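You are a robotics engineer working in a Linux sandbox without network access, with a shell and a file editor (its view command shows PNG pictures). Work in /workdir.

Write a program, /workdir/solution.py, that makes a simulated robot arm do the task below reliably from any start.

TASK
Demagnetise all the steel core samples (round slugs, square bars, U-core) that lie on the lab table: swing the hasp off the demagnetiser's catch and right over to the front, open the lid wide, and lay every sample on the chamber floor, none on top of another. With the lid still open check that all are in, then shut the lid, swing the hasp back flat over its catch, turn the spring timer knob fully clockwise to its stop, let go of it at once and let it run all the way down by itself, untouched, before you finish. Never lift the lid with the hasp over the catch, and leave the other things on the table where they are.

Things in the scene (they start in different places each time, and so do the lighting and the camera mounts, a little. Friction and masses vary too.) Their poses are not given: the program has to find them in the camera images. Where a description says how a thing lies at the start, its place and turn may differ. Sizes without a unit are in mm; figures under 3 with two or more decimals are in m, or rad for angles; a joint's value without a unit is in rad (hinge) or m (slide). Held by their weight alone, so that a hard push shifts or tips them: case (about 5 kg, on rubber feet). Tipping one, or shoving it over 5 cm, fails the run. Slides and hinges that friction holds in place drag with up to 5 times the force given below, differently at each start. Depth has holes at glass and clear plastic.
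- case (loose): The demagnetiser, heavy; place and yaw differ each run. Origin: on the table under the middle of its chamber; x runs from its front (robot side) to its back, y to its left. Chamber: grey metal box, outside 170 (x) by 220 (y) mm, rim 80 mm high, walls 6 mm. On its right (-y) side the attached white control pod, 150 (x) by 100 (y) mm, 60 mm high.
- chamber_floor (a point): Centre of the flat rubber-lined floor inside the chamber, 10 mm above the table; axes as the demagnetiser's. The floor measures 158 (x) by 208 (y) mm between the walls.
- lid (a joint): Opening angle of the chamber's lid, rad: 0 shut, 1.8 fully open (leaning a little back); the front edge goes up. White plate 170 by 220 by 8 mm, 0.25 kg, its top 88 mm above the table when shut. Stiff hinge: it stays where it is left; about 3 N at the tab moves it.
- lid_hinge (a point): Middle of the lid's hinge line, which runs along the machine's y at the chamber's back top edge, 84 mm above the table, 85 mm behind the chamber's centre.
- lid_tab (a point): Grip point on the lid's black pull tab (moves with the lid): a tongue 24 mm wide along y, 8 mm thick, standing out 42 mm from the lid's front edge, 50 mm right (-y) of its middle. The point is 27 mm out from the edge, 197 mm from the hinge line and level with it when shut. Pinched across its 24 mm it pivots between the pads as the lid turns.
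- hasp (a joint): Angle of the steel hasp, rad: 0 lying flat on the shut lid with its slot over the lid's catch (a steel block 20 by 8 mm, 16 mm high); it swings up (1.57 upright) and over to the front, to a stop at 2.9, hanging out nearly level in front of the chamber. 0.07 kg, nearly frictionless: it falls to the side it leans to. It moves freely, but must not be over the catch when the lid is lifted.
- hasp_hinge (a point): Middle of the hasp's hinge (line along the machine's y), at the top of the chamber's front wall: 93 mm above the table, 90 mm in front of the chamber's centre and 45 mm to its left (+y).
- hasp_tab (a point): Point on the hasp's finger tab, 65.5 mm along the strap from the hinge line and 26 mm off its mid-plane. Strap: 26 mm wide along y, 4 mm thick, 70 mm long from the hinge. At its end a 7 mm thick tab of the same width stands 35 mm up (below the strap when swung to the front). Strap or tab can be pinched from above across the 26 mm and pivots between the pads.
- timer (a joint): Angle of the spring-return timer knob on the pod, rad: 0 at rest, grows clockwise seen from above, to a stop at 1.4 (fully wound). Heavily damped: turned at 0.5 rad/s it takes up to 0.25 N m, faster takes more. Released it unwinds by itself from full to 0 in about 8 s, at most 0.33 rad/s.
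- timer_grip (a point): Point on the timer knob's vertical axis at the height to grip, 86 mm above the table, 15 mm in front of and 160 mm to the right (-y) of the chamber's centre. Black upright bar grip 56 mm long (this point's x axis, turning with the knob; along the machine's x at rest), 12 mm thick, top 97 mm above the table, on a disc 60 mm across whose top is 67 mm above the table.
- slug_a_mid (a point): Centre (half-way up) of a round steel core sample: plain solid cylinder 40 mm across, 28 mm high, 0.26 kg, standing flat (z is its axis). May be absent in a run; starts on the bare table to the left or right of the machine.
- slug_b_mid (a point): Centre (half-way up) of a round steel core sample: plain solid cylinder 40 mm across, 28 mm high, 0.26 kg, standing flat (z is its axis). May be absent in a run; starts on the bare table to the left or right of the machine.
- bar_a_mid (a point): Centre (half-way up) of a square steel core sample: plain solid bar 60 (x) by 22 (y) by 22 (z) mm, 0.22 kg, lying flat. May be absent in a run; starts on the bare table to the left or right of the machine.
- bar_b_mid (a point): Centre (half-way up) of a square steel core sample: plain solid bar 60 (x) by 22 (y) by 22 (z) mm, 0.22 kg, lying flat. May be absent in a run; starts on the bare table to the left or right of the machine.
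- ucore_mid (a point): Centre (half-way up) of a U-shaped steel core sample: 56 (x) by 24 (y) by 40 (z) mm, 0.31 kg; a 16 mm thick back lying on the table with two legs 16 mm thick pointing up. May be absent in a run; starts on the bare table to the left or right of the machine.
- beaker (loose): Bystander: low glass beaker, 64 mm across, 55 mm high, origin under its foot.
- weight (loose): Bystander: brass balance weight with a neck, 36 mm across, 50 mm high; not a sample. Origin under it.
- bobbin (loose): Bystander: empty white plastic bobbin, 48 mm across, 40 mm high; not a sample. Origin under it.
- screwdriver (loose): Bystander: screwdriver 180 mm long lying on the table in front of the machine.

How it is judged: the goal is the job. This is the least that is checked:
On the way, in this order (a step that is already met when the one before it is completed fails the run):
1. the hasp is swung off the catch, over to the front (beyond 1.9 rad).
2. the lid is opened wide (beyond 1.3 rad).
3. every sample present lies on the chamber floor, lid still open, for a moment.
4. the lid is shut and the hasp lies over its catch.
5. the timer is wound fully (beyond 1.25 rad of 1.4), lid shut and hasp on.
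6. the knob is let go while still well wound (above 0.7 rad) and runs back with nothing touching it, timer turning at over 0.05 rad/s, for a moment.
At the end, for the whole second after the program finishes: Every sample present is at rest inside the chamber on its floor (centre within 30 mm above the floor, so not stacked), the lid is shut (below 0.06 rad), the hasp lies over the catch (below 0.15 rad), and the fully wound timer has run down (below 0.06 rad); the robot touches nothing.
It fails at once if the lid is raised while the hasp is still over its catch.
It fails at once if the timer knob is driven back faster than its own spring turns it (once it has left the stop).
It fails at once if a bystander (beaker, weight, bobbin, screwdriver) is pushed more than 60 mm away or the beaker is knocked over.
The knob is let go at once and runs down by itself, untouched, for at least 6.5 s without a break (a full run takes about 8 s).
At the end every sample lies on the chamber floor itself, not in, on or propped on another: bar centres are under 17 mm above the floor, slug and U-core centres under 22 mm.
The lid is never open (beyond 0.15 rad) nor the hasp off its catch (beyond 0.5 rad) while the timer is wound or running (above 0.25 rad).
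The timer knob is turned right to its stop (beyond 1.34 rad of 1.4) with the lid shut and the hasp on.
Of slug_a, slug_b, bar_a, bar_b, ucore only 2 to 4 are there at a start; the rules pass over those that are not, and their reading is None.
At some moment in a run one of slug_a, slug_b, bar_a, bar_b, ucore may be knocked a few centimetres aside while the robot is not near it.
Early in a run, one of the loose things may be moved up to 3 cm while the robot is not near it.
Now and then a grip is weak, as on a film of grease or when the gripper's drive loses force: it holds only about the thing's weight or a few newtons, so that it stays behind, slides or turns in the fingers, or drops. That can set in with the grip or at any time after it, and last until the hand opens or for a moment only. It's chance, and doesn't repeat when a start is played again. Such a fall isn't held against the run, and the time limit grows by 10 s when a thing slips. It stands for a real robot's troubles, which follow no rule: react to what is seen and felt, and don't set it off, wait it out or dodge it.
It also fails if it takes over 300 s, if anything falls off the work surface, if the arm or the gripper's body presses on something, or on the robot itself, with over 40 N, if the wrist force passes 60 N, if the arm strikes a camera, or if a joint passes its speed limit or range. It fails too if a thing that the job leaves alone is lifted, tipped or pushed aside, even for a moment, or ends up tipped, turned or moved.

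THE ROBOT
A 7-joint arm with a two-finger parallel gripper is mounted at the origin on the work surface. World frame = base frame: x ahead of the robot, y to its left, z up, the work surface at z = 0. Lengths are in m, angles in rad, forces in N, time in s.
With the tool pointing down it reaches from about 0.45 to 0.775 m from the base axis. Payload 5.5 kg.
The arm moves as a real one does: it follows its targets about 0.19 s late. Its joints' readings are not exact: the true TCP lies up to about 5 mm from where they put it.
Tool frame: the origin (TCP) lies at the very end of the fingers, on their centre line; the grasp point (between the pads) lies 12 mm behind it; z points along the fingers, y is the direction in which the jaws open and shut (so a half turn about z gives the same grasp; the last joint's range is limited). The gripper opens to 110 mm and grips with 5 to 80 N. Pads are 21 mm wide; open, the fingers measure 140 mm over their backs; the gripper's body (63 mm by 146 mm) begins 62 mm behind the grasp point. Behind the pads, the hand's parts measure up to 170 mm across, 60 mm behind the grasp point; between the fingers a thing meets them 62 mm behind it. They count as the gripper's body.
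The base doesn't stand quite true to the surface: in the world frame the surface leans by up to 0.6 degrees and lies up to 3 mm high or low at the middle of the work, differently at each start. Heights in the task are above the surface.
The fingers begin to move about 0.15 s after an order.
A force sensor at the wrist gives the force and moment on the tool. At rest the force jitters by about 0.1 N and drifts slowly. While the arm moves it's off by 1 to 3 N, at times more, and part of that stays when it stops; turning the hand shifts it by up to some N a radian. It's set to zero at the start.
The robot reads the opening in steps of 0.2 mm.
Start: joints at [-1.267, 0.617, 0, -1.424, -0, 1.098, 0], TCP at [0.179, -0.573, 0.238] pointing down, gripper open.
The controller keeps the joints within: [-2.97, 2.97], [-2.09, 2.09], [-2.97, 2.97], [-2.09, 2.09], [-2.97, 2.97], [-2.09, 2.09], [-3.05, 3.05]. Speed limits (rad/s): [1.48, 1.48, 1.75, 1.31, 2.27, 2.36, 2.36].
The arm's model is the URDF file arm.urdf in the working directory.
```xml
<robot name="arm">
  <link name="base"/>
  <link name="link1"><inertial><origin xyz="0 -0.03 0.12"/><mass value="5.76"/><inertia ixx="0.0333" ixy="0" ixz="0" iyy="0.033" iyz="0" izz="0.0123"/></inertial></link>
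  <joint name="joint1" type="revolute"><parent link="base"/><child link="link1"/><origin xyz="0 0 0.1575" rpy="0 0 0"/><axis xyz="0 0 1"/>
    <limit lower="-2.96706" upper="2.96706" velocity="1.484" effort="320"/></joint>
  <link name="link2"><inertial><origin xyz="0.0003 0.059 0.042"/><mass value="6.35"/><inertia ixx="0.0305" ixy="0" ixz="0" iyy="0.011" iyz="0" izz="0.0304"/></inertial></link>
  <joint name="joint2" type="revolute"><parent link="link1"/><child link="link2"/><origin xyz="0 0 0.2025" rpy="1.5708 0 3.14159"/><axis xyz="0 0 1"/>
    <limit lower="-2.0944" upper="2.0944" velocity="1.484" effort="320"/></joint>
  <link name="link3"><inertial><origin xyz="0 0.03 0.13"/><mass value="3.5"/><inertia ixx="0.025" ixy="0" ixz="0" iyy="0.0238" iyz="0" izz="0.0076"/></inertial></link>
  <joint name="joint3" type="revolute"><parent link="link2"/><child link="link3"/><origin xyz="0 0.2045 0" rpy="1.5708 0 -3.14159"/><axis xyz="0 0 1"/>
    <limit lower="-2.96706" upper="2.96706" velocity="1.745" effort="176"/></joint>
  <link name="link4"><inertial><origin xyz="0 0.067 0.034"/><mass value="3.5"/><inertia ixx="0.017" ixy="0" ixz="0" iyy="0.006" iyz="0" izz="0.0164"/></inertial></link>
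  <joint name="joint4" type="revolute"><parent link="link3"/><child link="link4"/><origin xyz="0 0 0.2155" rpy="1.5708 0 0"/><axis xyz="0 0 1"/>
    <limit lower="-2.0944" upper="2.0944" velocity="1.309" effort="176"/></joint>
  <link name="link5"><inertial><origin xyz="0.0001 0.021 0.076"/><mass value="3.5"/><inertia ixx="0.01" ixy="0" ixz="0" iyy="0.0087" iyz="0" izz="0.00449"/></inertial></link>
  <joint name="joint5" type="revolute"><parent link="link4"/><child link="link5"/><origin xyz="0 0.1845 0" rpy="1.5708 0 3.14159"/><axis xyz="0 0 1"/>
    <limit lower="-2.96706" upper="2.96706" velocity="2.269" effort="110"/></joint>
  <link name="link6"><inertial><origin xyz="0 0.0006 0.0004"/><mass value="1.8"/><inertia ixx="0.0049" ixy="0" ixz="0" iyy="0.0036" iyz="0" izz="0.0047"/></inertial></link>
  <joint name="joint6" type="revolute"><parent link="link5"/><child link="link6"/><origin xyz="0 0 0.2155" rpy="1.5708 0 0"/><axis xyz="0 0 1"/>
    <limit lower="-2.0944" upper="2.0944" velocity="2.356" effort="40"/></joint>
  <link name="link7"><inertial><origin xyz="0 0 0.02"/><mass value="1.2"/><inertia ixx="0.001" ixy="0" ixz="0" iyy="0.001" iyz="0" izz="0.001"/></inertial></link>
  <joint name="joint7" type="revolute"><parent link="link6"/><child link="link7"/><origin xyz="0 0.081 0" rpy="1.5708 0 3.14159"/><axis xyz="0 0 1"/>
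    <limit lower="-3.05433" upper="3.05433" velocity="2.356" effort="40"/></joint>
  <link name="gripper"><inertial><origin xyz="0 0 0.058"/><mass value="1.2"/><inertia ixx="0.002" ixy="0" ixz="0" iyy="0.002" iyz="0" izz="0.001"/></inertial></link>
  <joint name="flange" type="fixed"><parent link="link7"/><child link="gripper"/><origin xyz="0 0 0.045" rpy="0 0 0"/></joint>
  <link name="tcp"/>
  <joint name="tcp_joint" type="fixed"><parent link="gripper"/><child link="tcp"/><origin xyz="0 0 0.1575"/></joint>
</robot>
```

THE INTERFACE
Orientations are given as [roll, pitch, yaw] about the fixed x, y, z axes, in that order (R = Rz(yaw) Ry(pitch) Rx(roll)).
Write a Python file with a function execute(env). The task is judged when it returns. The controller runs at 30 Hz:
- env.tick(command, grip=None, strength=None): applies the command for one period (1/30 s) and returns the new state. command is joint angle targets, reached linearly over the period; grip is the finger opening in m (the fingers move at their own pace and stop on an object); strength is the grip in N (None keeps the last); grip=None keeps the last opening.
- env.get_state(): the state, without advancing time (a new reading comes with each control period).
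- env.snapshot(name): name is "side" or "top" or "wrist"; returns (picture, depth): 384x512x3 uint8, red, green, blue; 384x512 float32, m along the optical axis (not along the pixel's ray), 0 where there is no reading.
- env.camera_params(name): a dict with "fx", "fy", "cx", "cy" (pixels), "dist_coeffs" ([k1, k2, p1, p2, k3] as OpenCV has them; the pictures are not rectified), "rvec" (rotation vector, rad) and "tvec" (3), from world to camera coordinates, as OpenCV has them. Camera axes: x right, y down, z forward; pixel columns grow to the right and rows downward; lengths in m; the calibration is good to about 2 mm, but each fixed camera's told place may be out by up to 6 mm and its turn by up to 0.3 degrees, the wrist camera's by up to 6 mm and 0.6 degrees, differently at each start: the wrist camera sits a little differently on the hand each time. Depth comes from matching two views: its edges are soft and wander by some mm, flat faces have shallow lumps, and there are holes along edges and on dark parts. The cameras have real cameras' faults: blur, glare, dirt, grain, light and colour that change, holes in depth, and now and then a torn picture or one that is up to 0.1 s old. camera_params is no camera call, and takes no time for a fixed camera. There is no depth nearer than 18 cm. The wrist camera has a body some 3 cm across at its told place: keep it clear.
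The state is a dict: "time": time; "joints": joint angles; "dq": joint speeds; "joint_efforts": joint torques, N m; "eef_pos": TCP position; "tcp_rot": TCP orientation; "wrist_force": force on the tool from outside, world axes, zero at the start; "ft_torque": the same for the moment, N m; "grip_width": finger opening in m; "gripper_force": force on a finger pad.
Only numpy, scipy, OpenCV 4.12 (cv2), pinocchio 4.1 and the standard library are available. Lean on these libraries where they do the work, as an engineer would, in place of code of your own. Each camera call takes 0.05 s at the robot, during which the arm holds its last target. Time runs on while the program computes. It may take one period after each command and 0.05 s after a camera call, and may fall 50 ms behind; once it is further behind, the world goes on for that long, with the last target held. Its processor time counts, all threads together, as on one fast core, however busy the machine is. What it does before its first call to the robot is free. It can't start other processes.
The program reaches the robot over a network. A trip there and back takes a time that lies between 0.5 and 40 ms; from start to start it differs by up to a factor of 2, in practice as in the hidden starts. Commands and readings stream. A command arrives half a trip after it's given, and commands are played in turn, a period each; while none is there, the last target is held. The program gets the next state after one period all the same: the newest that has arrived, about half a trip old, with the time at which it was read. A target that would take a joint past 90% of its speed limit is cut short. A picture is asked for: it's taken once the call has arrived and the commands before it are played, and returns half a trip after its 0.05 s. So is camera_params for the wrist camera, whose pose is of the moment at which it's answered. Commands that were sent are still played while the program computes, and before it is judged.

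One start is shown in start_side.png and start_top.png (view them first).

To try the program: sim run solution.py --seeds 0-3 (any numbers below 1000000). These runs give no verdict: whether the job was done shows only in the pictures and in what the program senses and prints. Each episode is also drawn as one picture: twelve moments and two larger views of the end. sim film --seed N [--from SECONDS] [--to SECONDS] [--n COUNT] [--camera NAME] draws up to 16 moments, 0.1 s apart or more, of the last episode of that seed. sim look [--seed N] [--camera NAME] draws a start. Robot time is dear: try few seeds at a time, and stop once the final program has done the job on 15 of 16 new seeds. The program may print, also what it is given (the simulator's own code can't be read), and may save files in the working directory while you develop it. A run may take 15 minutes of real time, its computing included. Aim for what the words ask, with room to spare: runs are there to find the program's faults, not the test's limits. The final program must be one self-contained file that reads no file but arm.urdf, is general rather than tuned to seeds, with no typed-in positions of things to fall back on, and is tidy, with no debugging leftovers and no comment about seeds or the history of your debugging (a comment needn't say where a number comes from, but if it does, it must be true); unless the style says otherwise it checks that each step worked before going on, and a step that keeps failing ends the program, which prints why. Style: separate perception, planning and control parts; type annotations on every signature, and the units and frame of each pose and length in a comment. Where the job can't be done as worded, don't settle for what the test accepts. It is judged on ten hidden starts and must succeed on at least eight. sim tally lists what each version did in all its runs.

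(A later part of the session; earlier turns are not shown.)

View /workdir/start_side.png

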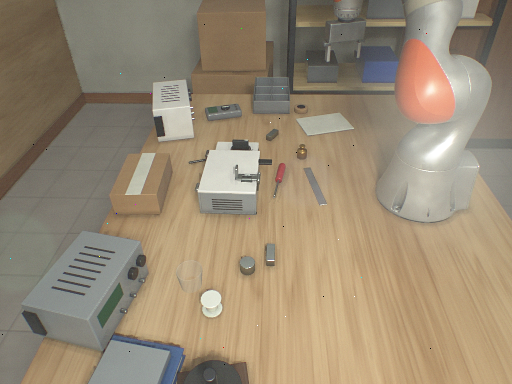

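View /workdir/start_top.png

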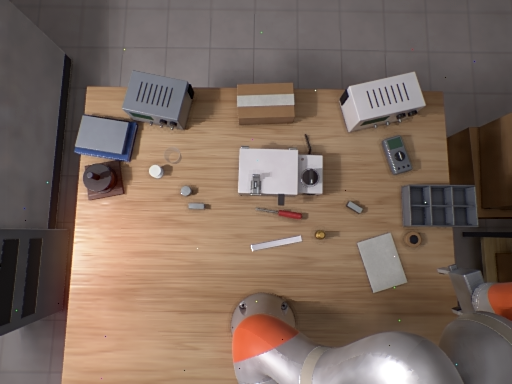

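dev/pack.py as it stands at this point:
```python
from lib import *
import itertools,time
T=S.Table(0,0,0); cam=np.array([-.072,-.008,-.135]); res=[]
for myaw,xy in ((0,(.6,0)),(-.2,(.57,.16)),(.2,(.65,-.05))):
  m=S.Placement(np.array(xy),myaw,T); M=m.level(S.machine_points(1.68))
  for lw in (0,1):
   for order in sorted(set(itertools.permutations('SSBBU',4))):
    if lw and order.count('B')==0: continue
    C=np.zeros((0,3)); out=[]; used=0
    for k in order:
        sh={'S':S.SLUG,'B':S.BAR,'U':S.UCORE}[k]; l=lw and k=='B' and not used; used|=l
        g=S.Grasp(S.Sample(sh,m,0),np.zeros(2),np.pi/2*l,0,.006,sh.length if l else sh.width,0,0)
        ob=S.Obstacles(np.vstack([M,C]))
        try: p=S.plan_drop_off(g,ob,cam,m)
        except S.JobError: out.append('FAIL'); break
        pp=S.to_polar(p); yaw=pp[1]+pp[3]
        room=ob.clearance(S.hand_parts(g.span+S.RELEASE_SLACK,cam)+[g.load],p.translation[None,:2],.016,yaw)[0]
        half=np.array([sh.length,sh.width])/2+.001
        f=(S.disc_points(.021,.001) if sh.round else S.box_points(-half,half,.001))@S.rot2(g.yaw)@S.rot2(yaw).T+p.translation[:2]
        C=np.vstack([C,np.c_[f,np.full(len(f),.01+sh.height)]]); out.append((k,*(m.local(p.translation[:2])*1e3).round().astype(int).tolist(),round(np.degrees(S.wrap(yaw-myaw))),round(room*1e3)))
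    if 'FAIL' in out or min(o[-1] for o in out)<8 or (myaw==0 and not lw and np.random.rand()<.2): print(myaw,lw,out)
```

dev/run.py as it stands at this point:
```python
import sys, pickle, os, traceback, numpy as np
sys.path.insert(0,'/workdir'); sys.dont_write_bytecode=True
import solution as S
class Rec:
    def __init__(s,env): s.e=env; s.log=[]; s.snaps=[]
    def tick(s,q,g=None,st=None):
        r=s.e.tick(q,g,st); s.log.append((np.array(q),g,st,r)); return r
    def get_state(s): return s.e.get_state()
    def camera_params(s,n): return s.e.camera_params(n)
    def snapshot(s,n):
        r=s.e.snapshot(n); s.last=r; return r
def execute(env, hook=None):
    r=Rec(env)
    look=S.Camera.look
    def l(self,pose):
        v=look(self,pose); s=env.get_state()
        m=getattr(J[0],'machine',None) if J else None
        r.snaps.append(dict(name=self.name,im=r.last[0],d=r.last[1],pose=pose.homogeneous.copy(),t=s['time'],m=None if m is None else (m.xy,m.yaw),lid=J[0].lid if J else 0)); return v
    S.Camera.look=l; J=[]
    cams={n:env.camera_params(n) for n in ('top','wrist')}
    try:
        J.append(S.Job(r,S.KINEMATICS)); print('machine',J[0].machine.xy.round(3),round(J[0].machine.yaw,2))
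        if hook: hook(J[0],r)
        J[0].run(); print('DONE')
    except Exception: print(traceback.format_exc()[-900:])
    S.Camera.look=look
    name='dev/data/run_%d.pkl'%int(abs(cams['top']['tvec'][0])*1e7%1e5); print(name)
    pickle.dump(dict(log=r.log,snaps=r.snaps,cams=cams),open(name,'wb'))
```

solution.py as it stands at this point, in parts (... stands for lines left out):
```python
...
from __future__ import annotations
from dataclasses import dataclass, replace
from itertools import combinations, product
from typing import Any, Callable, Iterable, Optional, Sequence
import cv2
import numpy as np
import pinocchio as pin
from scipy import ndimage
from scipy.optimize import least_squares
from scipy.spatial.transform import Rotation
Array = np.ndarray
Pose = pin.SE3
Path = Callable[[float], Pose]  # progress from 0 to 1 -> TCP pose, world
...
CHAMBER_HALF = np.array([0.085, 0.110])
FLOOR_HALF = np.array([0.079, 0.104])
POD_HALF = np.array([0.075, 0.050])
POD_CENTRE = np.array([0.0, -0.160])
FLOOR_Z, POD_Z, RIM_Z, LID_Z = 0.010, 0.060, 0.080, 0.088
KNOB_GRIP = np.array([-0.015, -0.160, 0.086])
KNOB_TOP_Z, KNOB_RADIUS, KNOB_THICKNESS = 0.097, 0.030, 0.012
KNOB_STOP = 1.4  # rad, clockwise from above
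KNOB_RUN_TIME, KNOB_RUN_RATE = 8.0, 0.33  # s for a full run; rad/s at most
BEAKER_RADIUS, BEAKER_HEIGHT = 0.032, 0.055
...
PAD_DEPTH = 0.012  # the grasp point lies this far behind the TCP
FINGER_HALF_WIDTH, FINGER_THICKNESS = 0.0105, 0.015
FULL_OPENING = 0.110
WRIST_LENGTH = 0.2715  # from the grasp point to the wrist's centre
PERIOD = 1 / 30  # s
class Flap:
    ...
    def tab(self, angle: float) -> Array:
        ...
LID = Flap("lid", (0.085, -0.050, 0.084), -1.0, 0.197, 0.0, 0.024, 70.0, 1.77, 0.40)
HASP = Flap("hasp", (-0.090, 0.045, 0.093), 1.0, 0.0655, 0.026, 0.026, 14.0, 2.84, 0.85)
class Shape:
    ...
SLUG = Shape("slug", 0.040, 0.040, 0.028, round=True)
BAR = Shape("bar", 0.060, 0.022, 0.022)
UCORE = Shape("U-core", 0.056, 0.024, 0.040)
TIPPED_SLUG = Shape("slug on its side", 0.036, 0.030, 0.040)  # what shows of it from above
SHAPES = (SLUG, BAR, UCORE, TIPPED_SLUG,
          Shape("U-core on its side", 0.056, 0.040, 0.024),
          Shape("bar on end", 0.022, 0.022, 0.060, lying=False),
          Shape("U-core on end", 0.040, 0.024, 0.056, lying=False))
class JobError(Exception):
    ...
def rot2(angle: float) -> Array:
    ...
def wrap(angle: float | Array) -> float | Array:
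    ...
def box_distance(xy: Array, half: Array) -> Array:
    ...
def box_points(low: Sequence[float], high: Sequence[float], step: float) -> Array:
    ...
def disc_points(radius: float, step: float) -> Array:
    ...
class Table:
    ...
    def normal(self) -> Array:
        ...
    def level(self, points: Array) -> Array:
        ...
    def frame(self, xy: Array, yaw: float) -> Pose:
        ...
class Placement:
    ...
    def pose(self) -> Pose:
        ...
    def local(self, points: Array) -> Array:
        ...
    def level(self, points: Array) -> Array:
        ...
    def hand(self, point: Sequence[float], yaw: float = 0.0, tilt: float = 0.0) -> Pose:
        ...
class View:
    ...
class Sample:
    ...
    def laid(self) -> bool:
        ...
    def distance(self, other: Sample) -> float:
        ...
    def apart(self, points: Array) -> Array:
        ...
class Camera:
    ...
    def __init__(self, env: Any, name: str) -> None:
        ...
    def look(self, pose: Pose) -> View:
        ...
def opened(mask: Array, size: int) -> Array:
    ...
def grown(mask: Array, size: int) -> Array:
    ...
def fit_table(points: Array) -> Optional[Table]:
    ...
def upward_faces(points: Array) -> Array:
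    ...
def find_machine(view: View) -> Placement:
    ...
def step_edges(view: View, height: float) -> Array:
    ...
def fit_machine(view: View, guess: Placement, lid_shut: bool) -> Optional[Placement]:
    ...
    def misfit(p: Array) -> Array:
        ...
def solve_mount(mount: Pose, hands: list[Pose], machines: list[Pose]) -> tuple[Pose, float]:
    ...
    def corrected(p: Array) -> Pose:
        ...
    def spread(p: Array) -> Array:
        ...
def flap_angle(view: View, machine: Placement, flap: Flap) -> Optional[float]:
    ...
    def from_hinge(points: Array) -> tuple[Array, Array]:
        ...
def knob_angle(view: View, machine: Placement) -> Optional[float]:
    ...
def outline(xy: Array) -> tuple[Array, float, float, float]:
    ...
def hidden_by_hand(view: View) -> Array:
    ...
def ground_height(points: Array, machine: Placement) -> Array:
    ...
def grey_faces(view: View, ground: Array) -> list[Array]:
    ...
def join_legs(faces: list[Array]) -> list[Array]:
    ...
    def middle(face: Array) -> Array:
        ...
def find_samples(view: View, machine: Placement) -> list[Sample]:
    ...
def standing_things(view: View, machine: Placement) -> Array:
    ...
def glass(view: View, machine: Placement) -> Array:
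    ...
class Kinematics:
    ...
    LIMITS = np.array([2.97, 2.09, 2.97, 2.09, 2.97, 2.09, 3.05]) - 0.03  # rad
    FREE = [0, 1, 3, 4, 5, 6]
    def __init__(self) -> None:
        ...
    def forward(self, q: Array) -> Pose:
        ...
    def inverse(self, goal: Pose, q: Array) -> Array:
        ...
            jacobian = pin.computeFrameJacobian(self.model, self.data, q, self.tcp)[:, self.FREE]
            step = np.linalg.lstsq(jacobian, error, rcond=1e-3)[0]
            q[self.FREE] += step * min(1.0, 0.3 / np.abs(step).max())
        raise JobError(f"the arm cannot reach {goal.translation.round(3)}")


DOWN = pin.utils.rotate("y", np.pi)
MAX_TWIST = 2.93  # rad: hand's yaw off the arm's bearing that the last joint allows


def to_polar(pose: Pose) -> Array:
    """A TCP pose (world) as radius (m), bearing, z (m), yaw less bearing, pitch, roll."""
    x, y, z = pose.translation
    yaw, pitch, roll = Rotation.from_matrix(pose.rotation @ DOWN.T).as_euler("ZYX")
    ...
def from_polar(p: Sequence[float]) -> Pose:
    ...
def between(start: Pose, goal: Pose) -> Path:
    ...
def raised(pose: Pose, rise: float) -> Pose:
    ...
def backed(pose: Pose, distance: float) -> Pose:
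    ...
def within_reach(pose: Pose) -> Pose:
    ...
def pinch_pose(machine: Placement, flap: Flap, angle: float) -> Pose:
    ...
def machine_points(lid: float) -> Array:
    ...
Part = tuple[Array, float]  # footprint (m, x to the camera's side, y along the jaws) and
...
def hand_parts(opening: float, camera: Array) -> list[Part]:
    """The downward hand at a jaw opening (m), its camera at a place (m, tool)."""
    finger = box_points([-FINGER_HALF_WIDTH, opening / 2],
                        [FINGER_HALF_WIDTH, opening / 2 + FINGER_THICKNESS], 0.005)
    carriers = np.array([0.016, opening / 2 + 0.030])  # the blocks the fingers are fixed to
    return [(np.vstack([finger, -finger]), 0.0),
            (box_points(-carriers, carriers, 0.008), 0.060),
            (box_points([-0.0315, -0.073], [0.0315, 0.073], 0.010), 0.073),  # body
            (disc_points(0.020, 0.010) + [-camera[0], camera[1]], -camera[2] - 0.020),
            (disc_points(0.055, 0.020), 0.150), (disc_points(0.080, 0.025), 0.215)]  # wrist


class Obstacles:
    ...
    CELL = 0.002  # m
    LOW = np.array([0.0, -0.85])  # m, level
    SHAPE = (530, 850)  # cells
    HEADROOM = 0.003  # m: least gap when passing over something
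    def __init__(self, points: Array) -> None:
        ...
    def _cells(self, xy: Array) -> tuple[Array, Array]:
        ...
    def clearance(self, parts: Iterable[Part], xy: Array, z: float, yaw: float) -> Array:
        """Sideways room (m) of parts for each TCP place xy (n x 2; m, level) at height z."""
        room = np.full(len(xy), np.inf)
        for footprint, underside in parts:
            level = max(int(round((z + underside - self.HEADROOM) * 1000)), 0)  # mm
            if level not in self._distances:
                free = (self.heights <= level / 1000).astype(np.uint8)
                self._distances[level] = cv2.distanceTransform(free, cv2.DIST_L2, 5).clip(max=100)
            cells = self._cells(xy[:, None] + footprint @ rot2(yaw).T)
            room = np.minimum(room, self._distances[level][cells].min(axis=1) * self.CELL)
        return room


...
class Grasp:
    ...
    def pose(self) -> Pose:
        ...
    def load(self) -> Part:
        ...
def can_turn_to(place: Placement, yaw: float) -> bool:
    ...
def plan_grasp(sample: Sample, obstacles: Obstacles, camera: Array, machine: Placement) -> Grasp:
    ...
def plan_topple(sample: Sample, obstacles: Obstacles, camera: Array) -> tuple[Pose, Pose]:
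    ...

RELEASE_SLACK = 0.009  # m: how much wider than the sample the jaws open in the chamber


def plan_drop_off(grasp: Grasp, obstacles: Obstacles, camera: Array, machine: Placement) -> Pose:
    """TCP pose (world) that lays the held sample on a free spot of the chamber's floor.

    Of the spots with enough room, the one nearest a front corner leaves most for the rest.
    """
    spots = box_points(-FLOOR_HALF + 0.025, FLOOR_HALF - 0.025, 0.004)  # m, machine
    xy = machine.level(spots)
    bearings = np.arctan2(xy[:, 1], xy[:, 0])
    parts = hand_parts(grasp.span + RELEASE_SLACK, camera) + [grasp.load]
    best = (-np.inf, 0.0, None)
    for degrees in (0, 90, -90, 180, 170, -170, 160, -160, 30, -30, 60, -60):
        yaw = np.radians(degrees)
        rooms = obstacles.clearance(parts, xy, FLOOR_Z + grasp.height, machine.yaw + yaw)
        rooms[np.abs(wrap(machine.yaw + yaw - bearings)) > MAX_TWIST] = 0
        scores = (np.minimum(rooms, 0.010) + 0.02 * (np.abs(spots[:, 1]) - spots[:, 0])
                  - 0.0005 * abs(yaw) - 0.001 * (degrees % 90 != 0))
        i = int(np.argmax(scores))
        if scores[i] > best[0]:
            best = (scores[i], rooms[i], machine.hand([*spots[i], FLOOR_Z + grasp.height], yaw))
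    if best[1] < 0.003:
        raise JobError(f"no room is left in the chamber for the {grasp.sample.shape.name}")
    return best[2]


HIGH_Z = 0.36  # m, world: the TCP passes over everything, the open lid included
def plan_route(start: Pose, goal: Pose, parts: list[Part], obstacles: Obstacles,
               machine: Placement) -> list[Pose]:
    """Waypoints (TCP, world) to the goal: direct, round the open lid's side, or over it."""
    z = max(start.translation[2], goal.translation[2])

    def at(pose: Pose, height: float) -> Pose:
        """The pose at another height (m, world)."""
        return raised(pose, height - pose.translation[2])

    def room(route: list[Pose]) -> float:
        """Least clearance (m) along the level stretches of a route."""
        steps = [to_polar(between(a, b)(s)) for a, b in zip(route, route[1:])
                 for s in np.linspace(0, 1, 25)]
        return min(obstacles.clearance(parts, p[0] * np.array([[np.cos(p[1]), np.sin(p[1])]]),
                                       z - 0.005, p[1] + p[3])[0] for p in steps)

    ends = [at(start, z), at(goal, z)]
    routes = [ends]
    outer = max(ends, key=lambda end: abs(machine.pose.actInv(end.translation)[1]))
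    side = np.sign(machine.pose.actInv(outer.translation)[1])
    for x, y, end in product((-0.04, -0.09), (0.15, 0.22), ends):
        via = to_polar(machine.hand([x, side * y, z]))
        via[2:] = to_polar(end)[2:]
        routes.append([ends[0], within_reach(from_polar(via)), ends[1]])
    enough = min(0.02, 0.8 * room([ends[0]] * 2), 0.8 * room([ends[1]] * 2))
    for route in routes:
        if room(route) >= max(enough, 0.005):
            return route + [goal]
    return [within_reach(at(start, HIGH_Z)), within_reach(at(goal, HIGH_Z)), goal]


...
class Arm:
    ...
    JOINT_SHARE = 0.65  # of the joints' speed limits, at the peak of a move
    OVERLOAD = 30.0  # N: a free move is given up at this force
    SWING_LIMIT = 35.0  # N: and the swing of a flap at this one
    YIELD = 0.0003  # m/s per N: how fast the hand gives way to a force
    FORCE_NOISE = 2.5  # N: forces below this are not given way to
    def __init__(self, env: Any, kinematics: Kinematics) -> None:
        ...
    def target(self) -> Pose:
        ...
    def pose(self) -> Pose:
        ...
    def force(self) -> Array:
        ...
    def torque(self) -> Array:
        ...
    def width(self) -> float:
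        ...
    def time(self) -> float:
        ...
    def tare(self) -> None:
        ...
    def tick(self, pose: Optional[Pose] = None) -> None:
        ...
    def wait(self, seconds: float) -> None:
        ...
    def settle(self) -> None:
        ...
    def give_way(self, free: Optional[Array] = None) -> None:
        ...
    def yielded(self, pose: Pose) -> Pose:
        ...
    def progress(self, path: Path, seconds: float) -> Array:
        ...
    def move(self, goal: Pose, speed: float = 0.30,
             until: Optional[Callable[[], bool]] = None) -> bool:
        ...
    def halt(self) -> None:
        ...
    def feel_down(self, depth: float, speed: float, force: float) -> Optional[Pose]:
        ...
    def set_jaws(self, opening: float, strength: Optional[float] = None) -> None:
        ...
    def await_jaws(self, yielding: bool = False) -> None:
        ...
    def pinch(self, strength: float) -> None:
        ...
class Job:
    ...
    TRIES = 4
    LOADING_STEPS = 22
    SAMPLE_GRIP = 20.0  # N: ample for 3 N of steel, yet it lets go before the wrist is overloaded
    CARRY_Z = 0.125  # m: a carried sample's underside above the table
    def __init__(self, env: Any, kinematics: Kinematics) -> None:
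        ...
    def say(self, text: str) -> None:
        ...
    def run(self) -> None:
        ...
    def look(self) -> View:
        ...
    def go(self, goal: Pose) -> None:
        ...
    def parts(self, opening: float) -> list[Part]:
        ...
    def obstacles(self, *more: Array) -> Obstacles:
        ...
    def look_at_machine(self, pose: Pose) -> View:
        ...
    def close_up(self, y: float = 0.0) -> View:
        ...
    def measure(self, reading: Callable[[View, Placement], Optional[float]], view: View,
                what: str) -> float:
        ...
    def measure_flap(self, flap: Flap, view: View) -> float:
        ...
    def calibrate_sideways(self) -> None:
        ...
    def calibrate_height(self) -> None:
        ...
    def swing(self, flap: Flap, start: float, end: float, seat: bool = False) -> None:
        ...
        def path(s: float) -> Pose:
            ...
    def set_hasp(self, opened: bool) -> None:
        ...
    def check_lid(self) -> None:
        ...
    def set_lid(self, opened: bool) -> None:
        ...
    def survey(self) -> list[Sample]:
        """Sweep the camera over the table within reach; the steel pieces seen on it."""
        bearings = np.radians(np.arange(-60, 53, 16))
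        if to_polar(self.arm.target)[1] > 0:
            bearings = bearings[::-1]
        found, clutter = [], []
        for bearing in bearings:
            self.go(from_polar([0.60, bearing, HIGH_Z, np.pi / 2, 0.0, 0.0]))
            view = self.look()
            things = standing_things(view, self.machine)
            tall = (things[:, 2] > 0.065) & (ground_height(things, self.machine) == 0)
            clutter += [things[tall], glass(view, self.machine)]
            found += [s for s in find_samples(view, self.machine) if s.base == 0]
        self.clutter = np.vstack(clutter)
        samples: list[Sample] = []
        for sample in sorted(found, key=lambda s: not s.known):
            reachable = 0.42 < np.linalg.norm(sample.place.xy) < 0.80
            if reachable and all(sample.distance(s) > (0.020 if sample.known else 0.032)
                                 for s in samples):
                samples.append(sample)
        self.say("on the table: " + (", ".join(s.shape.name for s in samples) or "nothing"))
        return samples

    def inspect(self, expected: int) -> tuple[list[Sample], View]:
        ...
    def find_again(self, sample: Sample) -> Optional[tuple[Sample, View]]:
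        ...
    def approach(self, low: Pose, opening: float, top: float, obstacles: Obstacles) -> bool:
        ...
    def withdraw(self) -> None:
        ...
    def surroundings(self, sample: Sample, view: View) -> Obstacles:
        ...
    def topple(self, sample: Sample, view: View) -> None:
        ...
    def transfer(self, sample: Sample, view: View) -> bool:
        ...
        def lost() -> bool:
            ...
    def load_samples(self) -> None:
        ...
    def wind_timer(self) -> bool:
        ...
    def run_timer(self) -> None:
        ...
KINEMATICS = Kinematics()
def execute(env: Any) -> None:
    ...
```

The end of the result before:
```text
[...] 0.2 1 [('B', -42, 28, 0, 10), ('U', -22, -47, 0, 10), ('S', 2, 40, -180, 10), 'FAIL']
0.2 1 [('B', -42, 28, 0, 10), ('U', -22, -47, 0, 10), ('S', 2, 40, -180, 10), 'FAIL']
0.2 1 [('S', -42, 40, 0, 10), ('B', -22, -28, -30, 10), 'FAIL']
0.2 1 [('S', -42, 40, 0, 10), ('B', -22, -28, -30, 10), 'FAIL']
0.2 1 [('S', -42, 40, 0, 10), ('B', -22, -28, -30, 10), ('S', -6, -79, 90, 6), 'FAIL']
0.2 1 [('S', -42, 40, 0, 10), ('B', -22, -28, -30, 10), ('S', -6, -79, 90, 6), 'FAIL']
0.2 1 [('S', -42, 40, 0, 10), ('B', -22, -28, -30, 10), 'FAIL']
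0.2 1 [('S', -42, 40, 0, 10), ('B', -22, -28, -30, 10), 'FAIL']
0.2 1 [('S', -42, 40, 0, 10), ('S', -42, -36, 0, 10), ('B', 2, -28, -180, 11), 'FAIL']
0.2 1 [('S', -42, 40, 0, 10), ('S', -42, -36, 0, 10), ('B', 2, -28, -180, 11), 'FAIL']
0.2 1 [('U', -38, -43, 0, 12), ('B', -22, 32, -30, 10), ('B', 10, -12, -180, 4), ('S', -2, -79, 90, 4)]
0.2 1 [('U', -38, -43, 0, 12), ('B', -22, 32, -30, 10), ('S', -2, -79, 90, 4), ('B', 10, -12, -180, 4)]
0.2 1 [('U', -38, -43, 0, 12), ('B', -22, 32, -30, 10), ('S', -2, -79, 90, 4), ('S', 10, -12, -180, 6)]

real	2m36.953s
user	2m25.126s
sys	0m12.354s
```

```bash
cd /workdir; cat > dev/edl.py <<'EOF'
s=open('/workdir/solution.py').read()
def rep(a,b):
    global s
    assert s.count(a)==1,(s.count(a),a); s=s.replace(a,b)
def span(a,b,new):
    global s
    assert s.count(a)==1,a
    i=s.index(a); j=s.index(b,i); s=s[:i]+new+s[j:]
def save(): open('/workdir/solution.py','w').write(s)
EOF
cat > dev/ed2.py <<'EOF'
from edl import *
rep("(disc_points(0.055, 0.020), 0.150), (disc_points(0.080, 0.025), 0.215)]","(disc_points(0.053, 0.016), 0.155), (disc_points(0.065, 0.020), 0.210)]")
rep("MAX_TWIST = 2.93","MAX_TWIST = 2.98")
rep("the one nearest a front corner leaves","the one nearest a corner leaves")
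rep("for degrees in (0, 90, -90, 180, 170, -170, 160, -160, 30, -30, 60, -60):","for degrees in (0, 90, -90, 180, 175, -175, 170, -170, 165, -165, 30, -30, 60, -60):")
rep('''        scores = (np.minimum(rooms, 0.010) + 0.02 * (np.abs(spots[:, 1]) - spots[:, 0])
                  - 0.0005 * abs(yaw) - 0.001 * (degrees % 90 != 0))
''','''        scores = (np.minimum(rooms, 0.006) + 0.5 * np.minimum(rooms, 0.010)
                  + np.abs(spots) @ [0.06, 0.03] - 0.0001 * abs(yaw) - 0.001 * abs(np.sin(yaw))
                  - 0.003 * abs(np.sin(2 * yaw)) ** 2)
''')
rep("product((-0.04, -0.09), (0.15, 0.22), ends)","product((-0.04, -0.09), (0.05, 0.15, 0.22), ends)")
save()
EOF
python3 dev/ed2.py; sed -i 's/1.68/1.70/; s/min(o\[-1\] for o in out)<8/min(o[-1] for o in out)<6/; s/((0,(.6,0)),(-.2,(.57,.16)),(.2,(.65,-.05)))/((0,(.6,0)),(-.2,(.57,.16)))/' dev/pack.py; time python3 dev/pack.py
```

```text
0 0 [('B', -38, -47, 0, 12), ('B', -38, 47, 0, 12), ('U', 22, -8, 170, 12), 'FAIL']
0 0 [('B', -38, -47, 0, 12), ('U', -42, 47, 0, 10), ('B', 26, 47, 175, 8), ('S', 22, -36, -170, 10)]
0 0 [('B', -38, -47, 0, 12), ('U', -42, 47, 0, 10), ('S', 22, 36, 170, 12), ('S', 26, -39, -170, 8)]
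0 0 [('S', -42, -39, 0, 10), ('B', -38, 47, 0, 12), ('S', 22, 36, 170, 10), ('U', 22, -43, -170, 12)]
0 0 [('U', -42, -47, 0, 10), ('B', -38, 47, 0, 12), ('B', 26, -47, -175, 8), ('S', 22, 36, 170, 10)]
0 0 [('U', -42, -47, 0, 10), ('B', -38, 47, 0, 12), ('S', 22, 36, 170, 10), ('S', 26, -39, -170, 8)]
-0.2 0 [('B', -38, -47, 0, 10), ('B', -38, 47, 0, 10), ('U', 22, -12, -180, 12), 'FAIL']
-0.2 0 [('B', -38, -47, 0, 10), ('U', -38, 43, 0, 12), ('B', 22, -12, -180, 12), ('S', -2, 79, 90, 4)]
-0.2 0 [('U', -38, -43, 0, 12), ('B', -38, 47, 0, 10), ('B', 22, 12, -180, 10), ('S', -2, -79, 90, 4)]
-0.2 1 [('S', -42, -39, 0, 10), ('B', 22, -28, -180, 10), ('B', -38, 47, 0, 10), ('U', 30, 51, -180, 4)]
-0.2 1 [('S', -42, -39, 0, 10), ('B', 22, -28, -180, 10), ('U', -38, 43, 0, 12), ('B', 30, 51, -180, 4)]
-0.2 1 [('S', -42, -39, 0, 10), ('U', -38, 43, 0, 12), ('B', 22, -28, -180, 10), ('B', 30, 51, -180, 4)]

real	2m6.158s
user	1m56.476s
sys	0m10.127s
```

```bash
cd /workdir; cat > dev/ed3.py <<'EOF'
from edl import *
rep('''        scores = (np.minimum(rooms, 0.006) + 0.5 * np.minimum(rooms, 0.010)
                  + np.abs(spots) @ [0.06, 0.03] - 0.0001 * abs(yaw) - 0.001 * abs(np.sin(yaw))
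                  - 0.003 * abs(np.sin(2 * yaw)) ** 2)
''','''        scores = (2 * np.minimum(rooms, 0.005) + 0.4 * np.minimum(rooms, 0.008)
                  + np.abs(spots) @ [0.09, 0.05] - 0.0001 * abs(yaw) - 0.001 * abs(np.sin(yaw))
                  - 0.004 * np.sin(2 * yaw) ** 2)
''')
rep("FLOOR_HALF - 0.025, 0.004)","FLOOR_HALF - 0.025, 0.002)")
rep('''            cells = self._cells(xy[:, None] + footprint @ rot2(yaw).T)
            room = np.minimum(room, self._distances[level][cells].min(axis=1) * self.CELL)
''','''            alive = room > 0
            cells = self._cells(xy[alive, None] + footprint @ rot2(yaw).T)
            room[alive] = np.minimum(room[alive], self._distances[level][cells].min(axis=1) * self.CELL)
''')
save()
EOF
python3 dev/ed3.py; (time python3 dev/pack.py > dev/pack.txt) & sim run dev/run.py --seeds 4-5; wait; cat dev/pack.txt
```

```text
seed 4: stopped at 199.55 s: the program stopped with an error, or used up its computing time (199.55 s, 6.09 s of it while the program computed)
  peaks (forces smoothed over 0.04 s; joint_speed as a share of its limit): {'wrist_N': 28.18, 'joint_speed': 0.64}
  printed:
    Traceback (most recent call last):
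      File "/workdir/dev/run.py", line 28, in execute
        pickle.dump(dict(log=r.log,snaps=r.snaps,cams=cams),open(name,'wb'))
        ~~~~~~~~~~~^^^^^^^^^^^^^^^^^^^^^^^^^^^^^^^^^^^^^^^^^^^^^^^^^^^^^^^^^
    OSError: [Errno 27] File too large
    machine [0.57 0.14] -0.16
    [ 13.6 s] camera mount corrected by 1.8 mm, views agree to 0.1 mm
    [ 18.9 s] camera height corrected by 4.0 mm
    [ 20.7 s] hasp at 0.00 rad
    [ 29.8 s] hasp at 2.90 rad
    [ 40.9 s] lid at 1.73 rad
    [ 54.1 s] on the table: bar, bar, U-core, slug, piece lying askew
    [ 58.2 s] in the machine: nothing
    [ 60.5 s] picking the bar, with 27 mm of room
    [ 73.6 s] in the machine: bar
    [ 75.8 s] picking the bar, with 4 mm of room
    [ 88.4 s] in the machine: bar, bar
    [ 91.9 s] picking the slug, with 76 mm of room
    [110.0 s] in the machine: slug, bar, bar
    [113.0 s] picking the U-core, with 54 mm of room
    [131.2 s] in the machine: U-core, slug, bar, bar
    [150.6 s] on the table: nothing
    [150.6 s] all 4 samples lie in the chamber
    [153.8 s] lid at 1.73 rad
    [170.1 s] lid at 0.00 rad
    [172.5 s] hasp at 2.89 rad
    [181.6 s] hasp at 0.00 rad
    [191.3 s] timer at 0.85 rad after 2.1 s; its stop was felt
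    [198.5 s] timer has run down to 0.00 rad
    DONE
    dev/data/run_47688.pkl
seed 5: stopped at 210.34 s: the program stopped with an error, or used up its computing time (210.34 s, 6.86 s of it while the program computed)
  peaks (forces smoothed over 0.04 s; joint_speed as a share of its limit): {'wrist_N': 17.4, 'joint_speed': 0.63}
  printed:
    Exception ignored in: <_io.BufferedWriter name='dev/data/run_4640.pkl'>
    Traceback (most recent call last):
      File "/workdir/dev/run.py", line 28, in execute
        pickle.dump(dict(log=r.log,snaps=r.snaps,cams=cams),open(name,'wb'))
    OSError: [Errno 27] File too large
    Traceback (most recent call last):
      File "/workdir/dev/run.py", line 28, in execute
        pickle.dump(dict(log=r.log,snaps=r.snaps,cams=cams),open(name,'wb'))
        ~~~~~~~~~~~^^^^^^^^^^^^^^^^^^^^^^^^^^^^^^^^^^^^^^^^^^^^^^^^^^^^^^^^^
    OSError: [Errno 27] File too large
    machine [ 0.615 -0.01 ] -0.1
    [  8.1 s] camera mount corrected by 4.2 mm, views agree to 0.2 mm
    [ 13.6 s] camera height corrected by 2.4 mm
    [ 15.4 s] hasp at 0.01 rad
    [ 24.5 s] hasp at 2.89 rad
    [ 35.7 s] lid at 1.72 rad
    [ 49.5 s] on the table: slug, bar, slug, bar, piece lying askew, piece lying askew
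    [ 52.9 s] in the machine: nothing
    [ 56.2 s] picking the bar, with 54 mm of room
    [ 72.2 s] in the machine: bar
    [ 75.0 s] picking the slug, with 28 mm of room
    [ 88.5 s] in the machine: bar, slug
    [ 92.1 s] picking the bar, with 77 mm of room
    [110.7 s] in the machine: bar, bar, slug
    [113.8 s] picking the slug, with 114 mm of room
    [133.3 s] in the machine: bar, slug, bar, slug
    [161.9 s] on the table: nothing
    [161.9 s] all 4 samples lie in the chamber
    [164.7 s] lid at 1.72 rad
    [181.1 s] lid at 0.00 rad
    [183.5 s] hasp at 2.89 rad
    [192.6 s] hasp at 0.01 rad
    [202.1 s] timer at 0.88 rad after 2.0 s; its stop was felt
    [209.3 s] timer has run down to 0.00 rad
    DONE
    dev/data/run_4640.pkl
seed 4 drawn, picture: /workdir/pics/film_5_4.png
seed 5 drawn, picture: /workdir/pics/film_5_5.png
2 run
0 0 [('B', -42, -51, 0, 8), ('B', -42, 51, 0, 8), ('U', 26, 49, 175, 8), ('S', 26, -39, -170, 8)]
0 0 [('B', -42, -51, 0, 8), ('S', -44, 41, 0, 8), ('B', 26, 49, 175, 8), ('S', 26, -39, -170, 8)]
0 0 [('B', -42, -51, 0, 8), ('U', -44, 49, 0, 8), ('S', 26, 39, 170, 8), ('B', 26, -49, -175, 8)]
0 0 [('U', -44, -49, 0, 8), ('B', -42, 51, 0, 8), ('S', 26, 39, 170, 8), ('S', 26, -39, -170, 8)]
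-0.2 1 [('U', -42, -49, 0, 8), ('S', -44, 41, 0, 8), ('B', 26, -31, -180, 8), ('S', 28, 45, -180, 4)]

real	3m52.748s
user	3m34.958s
sys	0m15.078s
```

View /workdir/pics/film_5_4.png

```bash
cd /workdir; ls -la dev/data; sim film --seed 5 --from 184 --to 204 --n 16 --camera wrist
```

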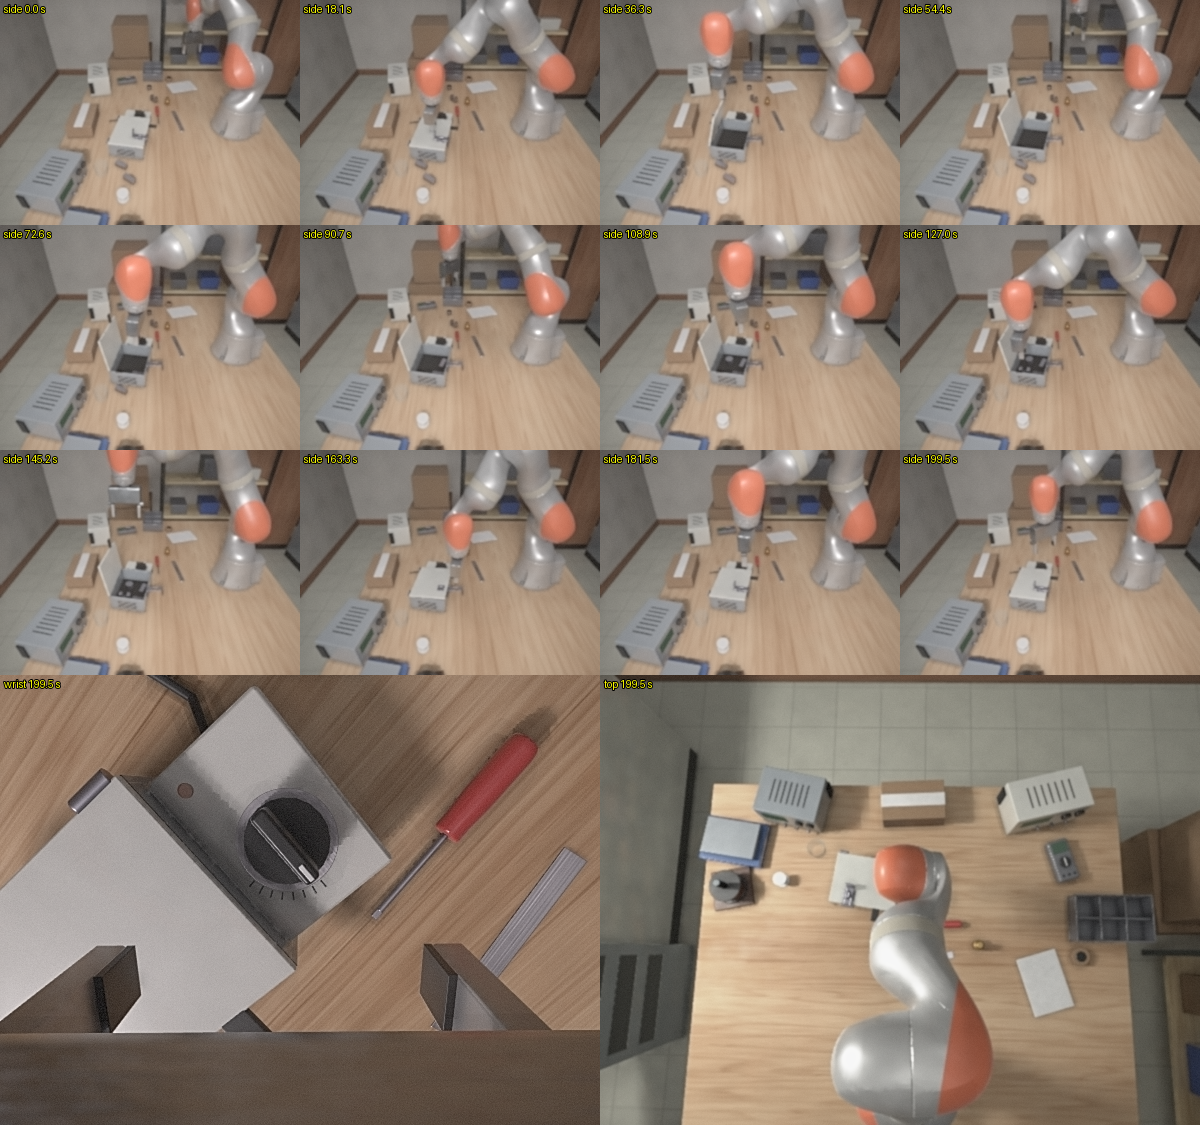

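```text
total 170084
drwxr-xr-x 2 agent agent     4096 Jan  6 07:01 .
drwxr-xr-x 3 agent agent     4096 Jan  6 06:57 ..
-rw-r--r-- 1 agent agent  4130464 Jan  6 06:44 hand.pkl
-rw-r--r-- 1 agent agent 35806010 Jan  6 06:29 probe_0.pkl
-rw-r--r-- 1 agent agent 67108864 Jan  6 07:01 run_4640.pkl
-rw-r--r-- 1 agent agent 67108864 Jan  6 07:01 run_47688.pkl
picture: /workdir/pics/part_2_5.png
```

```bash
cd /workdir; rm dev/data/run_*; cat > dev/ed4.py <<'EOF'
from edl import *
rep('''            reachable = 0.42 < np.linalg.norm(sample.place.xy) < 0.80
            if reachable and all(sample.distance(s) > (0.020 if sample.known else 0.032)
                                 for s in samples):
''','''            reachable = 0.42 < np.linalg.norm(sample.place.xy) < (0.80 if sample.known else 0.77)
            plausible = sample.known or self.dropped or any(
                abs(sample.shape.height - shape.height) < 0.003 for shape in (SLUG, BAR, UCORE))
            if reachable and plausible and all(
                    sample.distance(s) > (0.020 if sample.known else 0.032) for s in samples):
''')
save()
EOF
python3 dev/ed4.py
python3 - <<'EOF'
s=open('/workdir/dev/run.py').read()
s=s.replace("    pickle.dump(dict(log=r.log,snaps=r.snaps,cams=cams),open(name,'wb'))","""    pickle.dump(dict(log=r.log,n=len(r.snaps),cams=cams),open(name,'wb'))
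    for i in range(0,len(r.snaps),20): pickle.dump(r.snaps[i:i+20],open(name+'.%d'%i,'wb'))""")
s=s.replace("    try:\n","""    sv=S.Job.survey
    def survey(self):
        o=sv(self); print('   ',[(x.shape.name[:5],*(x.place.xy*1e3).round().astype(int).tolist())+(() if x.known else tuple(round(1e3*k) for k in (x.shape.length,x.shape.width,x.shape.height))) for x in o]); return o
    S.Job.survey=survey
    try:
""").replace("S.Camera.look=look\n","S.Camera.look=look; S.Job.survey=sv\n")
open('/workdir/dev/run.py','w').write(s)
s=open('/workdir/dev/lib.py').read()
s=s.replace("; e=E(R);","; R['snaps']=sum([pickle.load(open('/workdir/dev/data/run_%s.pkl.%d'%(n,i),'rb')) for i in range(0,R['n'],20)],[]); e=E(R);")
open('/workdir/dev/lib.py','w').write(s)
EOF
df -h /workdir | tail -1; time sim run dev/run.py --seeds 0-3
```

View /workdir/pics/part_2_5.png

```text
/dev/vda        252G  1.8G   80G   3% /
seed 0: ran (200.17 s, 6.72 s of it while the program computed)
  peaks (forces smoothed over 0.04 s; joint_speed as a share of its limit): {'wrist_N': 22.3, 'joint_speed': 0.63}
  printed:
    machine [ 0.53  -0.105] -0.16
    [  7.6 s] camera mount corrected by 3.6 mm, views agree to 0.3 mm
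    [ 13.9 s] camera height corrected by -2.2 mm
    [ 15.7 s] hasp at 0.01 rad
    [ 24.8 s] hasp at 2.89 rad
    [ 36.0 s] lid at 1.72 rad
    [ 49.5 s] on the table: slug, bar, U-core, slug, piece lying askew
        [('slug', 548, -447), ('bar', 555, 318), ('U-cor', 494, 253), ('slug', 422, 391), ('piece', 605, 470, 48, 38, 41)]
    [ 53.1 s] in the machine: nothing
    [ 58.4 s] picking the slug, with 68 mm of room
    [ 71.6 s] in the machine: slug
    [ 74.5 s] picking the bar, with 25 mm of room
    [ 89.0 s] in the machine: bar, slug
    [ 92.3 s] picking the slug, with 94 mm of room
    [110.2 s] in the machine: slug, bar, slug
    [112.9 s] picking the U-core, with 170 mm of room
    [129.8 s] in the machine: U-core, slug, bar, slug
    [150.5 s] on the table: piece lying askew
        [('piece', 602, 469, 47, 40, 40)]
    [150.5 s] all 4 samples lie in the chamber
    [152.8 s] lid at 1.72 rad
    [169.4 s] lid at 0.00 rad
    [171.7 s] hasp at 2.89 rad
    [180.8 s] hasp at 0.01 rad
    [190.4 s] timer at 0.88 rad after 2.1 s; its stop was felt
    [197.7 s] timer has run down to 0.00 rad
    DONE
    dev/data/run_37558.pkl
seed 1: ran (205.32 s, 7.09 s of it while the program computed)
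  peaks (forces smoothed over 0.04 s; joint_speed as a share of its limit): {'wrist_N': 24.32, 'joint_speed': 0.64}
  printed:
    machine [ 0.555 -0.04 ] 0.16
    [  7.9 s] camera mount corrected by 4.4 mm, views agree to 0.2 mm
    [ 14.2 s] camera height corrected by -1.8 mm
    [ 16.0 s] hasp at 0.01 rad
    [ 25.0 s] hasp at 2.89 rad
    [ 36.3 s] lid at 1.73 rad
    [ 50.0 s] on the table: slug, bar, U-core, slug, piece lying askew
        [('slug', 410, -303), ('bar', 480, -418), ('U-cor', 358, 277), ('slug', 601, 339), ('piece', 585, 442, 47, 44, 40)]
    [ 53.5 s] in the machine: nothing
    [ 56.4 s] picking the slug, with 32 mm of room
    [ 74.8 s] in the machine: slug
    [ 78.9 s] picking the bar, with 22 mm of room
    [ 94.0 s] in the machine: bar, slug
    [ 96.5 s] picking the slug, with 18 mm of room
    [114.0 s] in the machine: slug, bar, slug
    [116.8 s] picking the U-core, with 189 mm of room
    [135.8 s] in the machine: U-core, slug, bar, slug
    [155.5 s] on the table: piece lying askew
        [('piece', 584, 442, 46, 43, 40)]
    [155.5 s] all 4 samples lie in the chamber
    [158.1 s] lid at 1.73 rad
    [174.5 s] lid at 0.00 rad
    [176.8 s] hasp at 2.89 rad
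    [186.0 s] hasp at 0.00 rad
    [195.5 s] timer at 0.90 rad after 2.1 s; its stop was felt
    [202.8 s] timer has run down to -0.02 rad
    DONE
    dev/data/run_52026.pkl
seed 2: ran (188.63 s, 5.96 s of it while the program computed)
  peaks (forces smoothed over 0.04 s; joint_speed as a share of its limit): {'wrist_N': 19.11, 'joint_speed': 0.63}
  printed:
    machine [0.565 0.055] -0.16
    [  8.1 s] camera mount corrected by 4.3 mm, views agree to 0.1 mm
    [ 13.8 s] camera height corrected by 1.8 mm
    [ 15.6 s] hasp at 0.01 rad
    [ 24.6 s] hasp at 2.89 rad
    [ 35.8 s] lid at 1.72 rad
    [ 49.3 s] on the table: slug, bar, bar, U-core
        [('slug', 549, 334), ('bar', 435, 209), ('bar', 417, -269), ('U-cor', 516, -298)]
    [ 53.1 s] in the machine: nothing
    [ 55.5 s] picking the slug, with 38 mm of room
    [ 68.8 s] in the machine: slug
    [ 72.8 s] picking the U-core, with 24 mm of room
    [ 85.9 s] in the machine: U-core, slug
    [ 88.6 s] picking the bar, with 54 mm of room
    [106.2 s] in the machine: U-core, bar, slug
    [108.4 s] picking the bar, with 9 mm of room
    [124.4 s] in the machine: U-core, bar, bar, slug
    [138.5 s] on the table: nothing
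        []
    [138.5 s] all 4 samples lie in the chamber
    [141.3 s] lid at 1.72 rad
    [157.7 s] lid at 0.01 rad
    [160.2 s] hasp at 2.89 rad
    [169.2 s] hasp at 0.01 rad
    [178.9 s] timer at 0.86 rad after 2.1 s; its stop was felt
    [186.1 s] timer has run down to 0.02 rad
    DONE
    dev/data/run_24593.pkl
seed 3: ran (192.02 s, 6.03 s of it while the program computed)
  peaks (forces smoothed over 0.04 s; joint_speed as a share of its limit): {'wrist_N': 16.55, 'joint_speed': 0.63}
  printed:
    machine [ 0.575 -0.03 ] 0.05
    [  7.9 s] camera mount corrected by 1.0 mm, views agree to 0.1 mm
    [ 14.5 s] camera height corrected by -3.8 mm
    [ 16.3 s] hasp at 0.00 rad
    [ 25.3 s] hasp at 2.89 rad
    [ 36.6 s] lid at 1.72 rad
    [ 50.3 s] on the table: slug, slug, U-core, bar
        [('slug', 600, -348), ('slug', 413, 213), ('U-cor', 449, 339), ('bar', 415, 361)]
    [ 53.7 s] in the machine: nothing
    [ 56.4 s] picking the slug, with 68 mm of room
    [ 69.6 s] in the machine: slug
    [ 72.4 s] picking the U-core, with 15 mm of room
    [ 87.4 s] in the machine: U-core, slug
    [ 90.3 s] picking the bar, with 87 mm of room
    [107.5 s] in the machine: U-core, bar, slug
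    [110.0 s] picking the slug, with 71 mm of room
    [127.5 s] in the machine: U-core, bar, slug, slug
    [141.7 s] on the table: nothing
        []
    [141.7 s] all 4 samples lie in the chamber
    [144.6 s] lid at 1.72 rad
    [161.1 s] lid at 0.00 rad
    [163.4 s] hasp at 2.90 rad
    [172.6 s] hasp at -0.00 rad
    [182.3 s] timer at 0.86 rad after 2.1 s; its stop was felt
    [189.5 s] timer has run down to 0.00 rad
    DONE
    dev/data/run_54775.pkl
seed 0 drawn, picture: /workdir/pics/film_9_0.png
seed 1 drawn, picture: /workdir/pics/film_9_1.png
seed 2 drawn, picture: /workdir/pics/film_9_2.png
seed 3 drawn, picture: /workdir/pics/film_9_3.png
4 run

real	3m54.816s
user	0m0.039s
sys	0m0.025s
```

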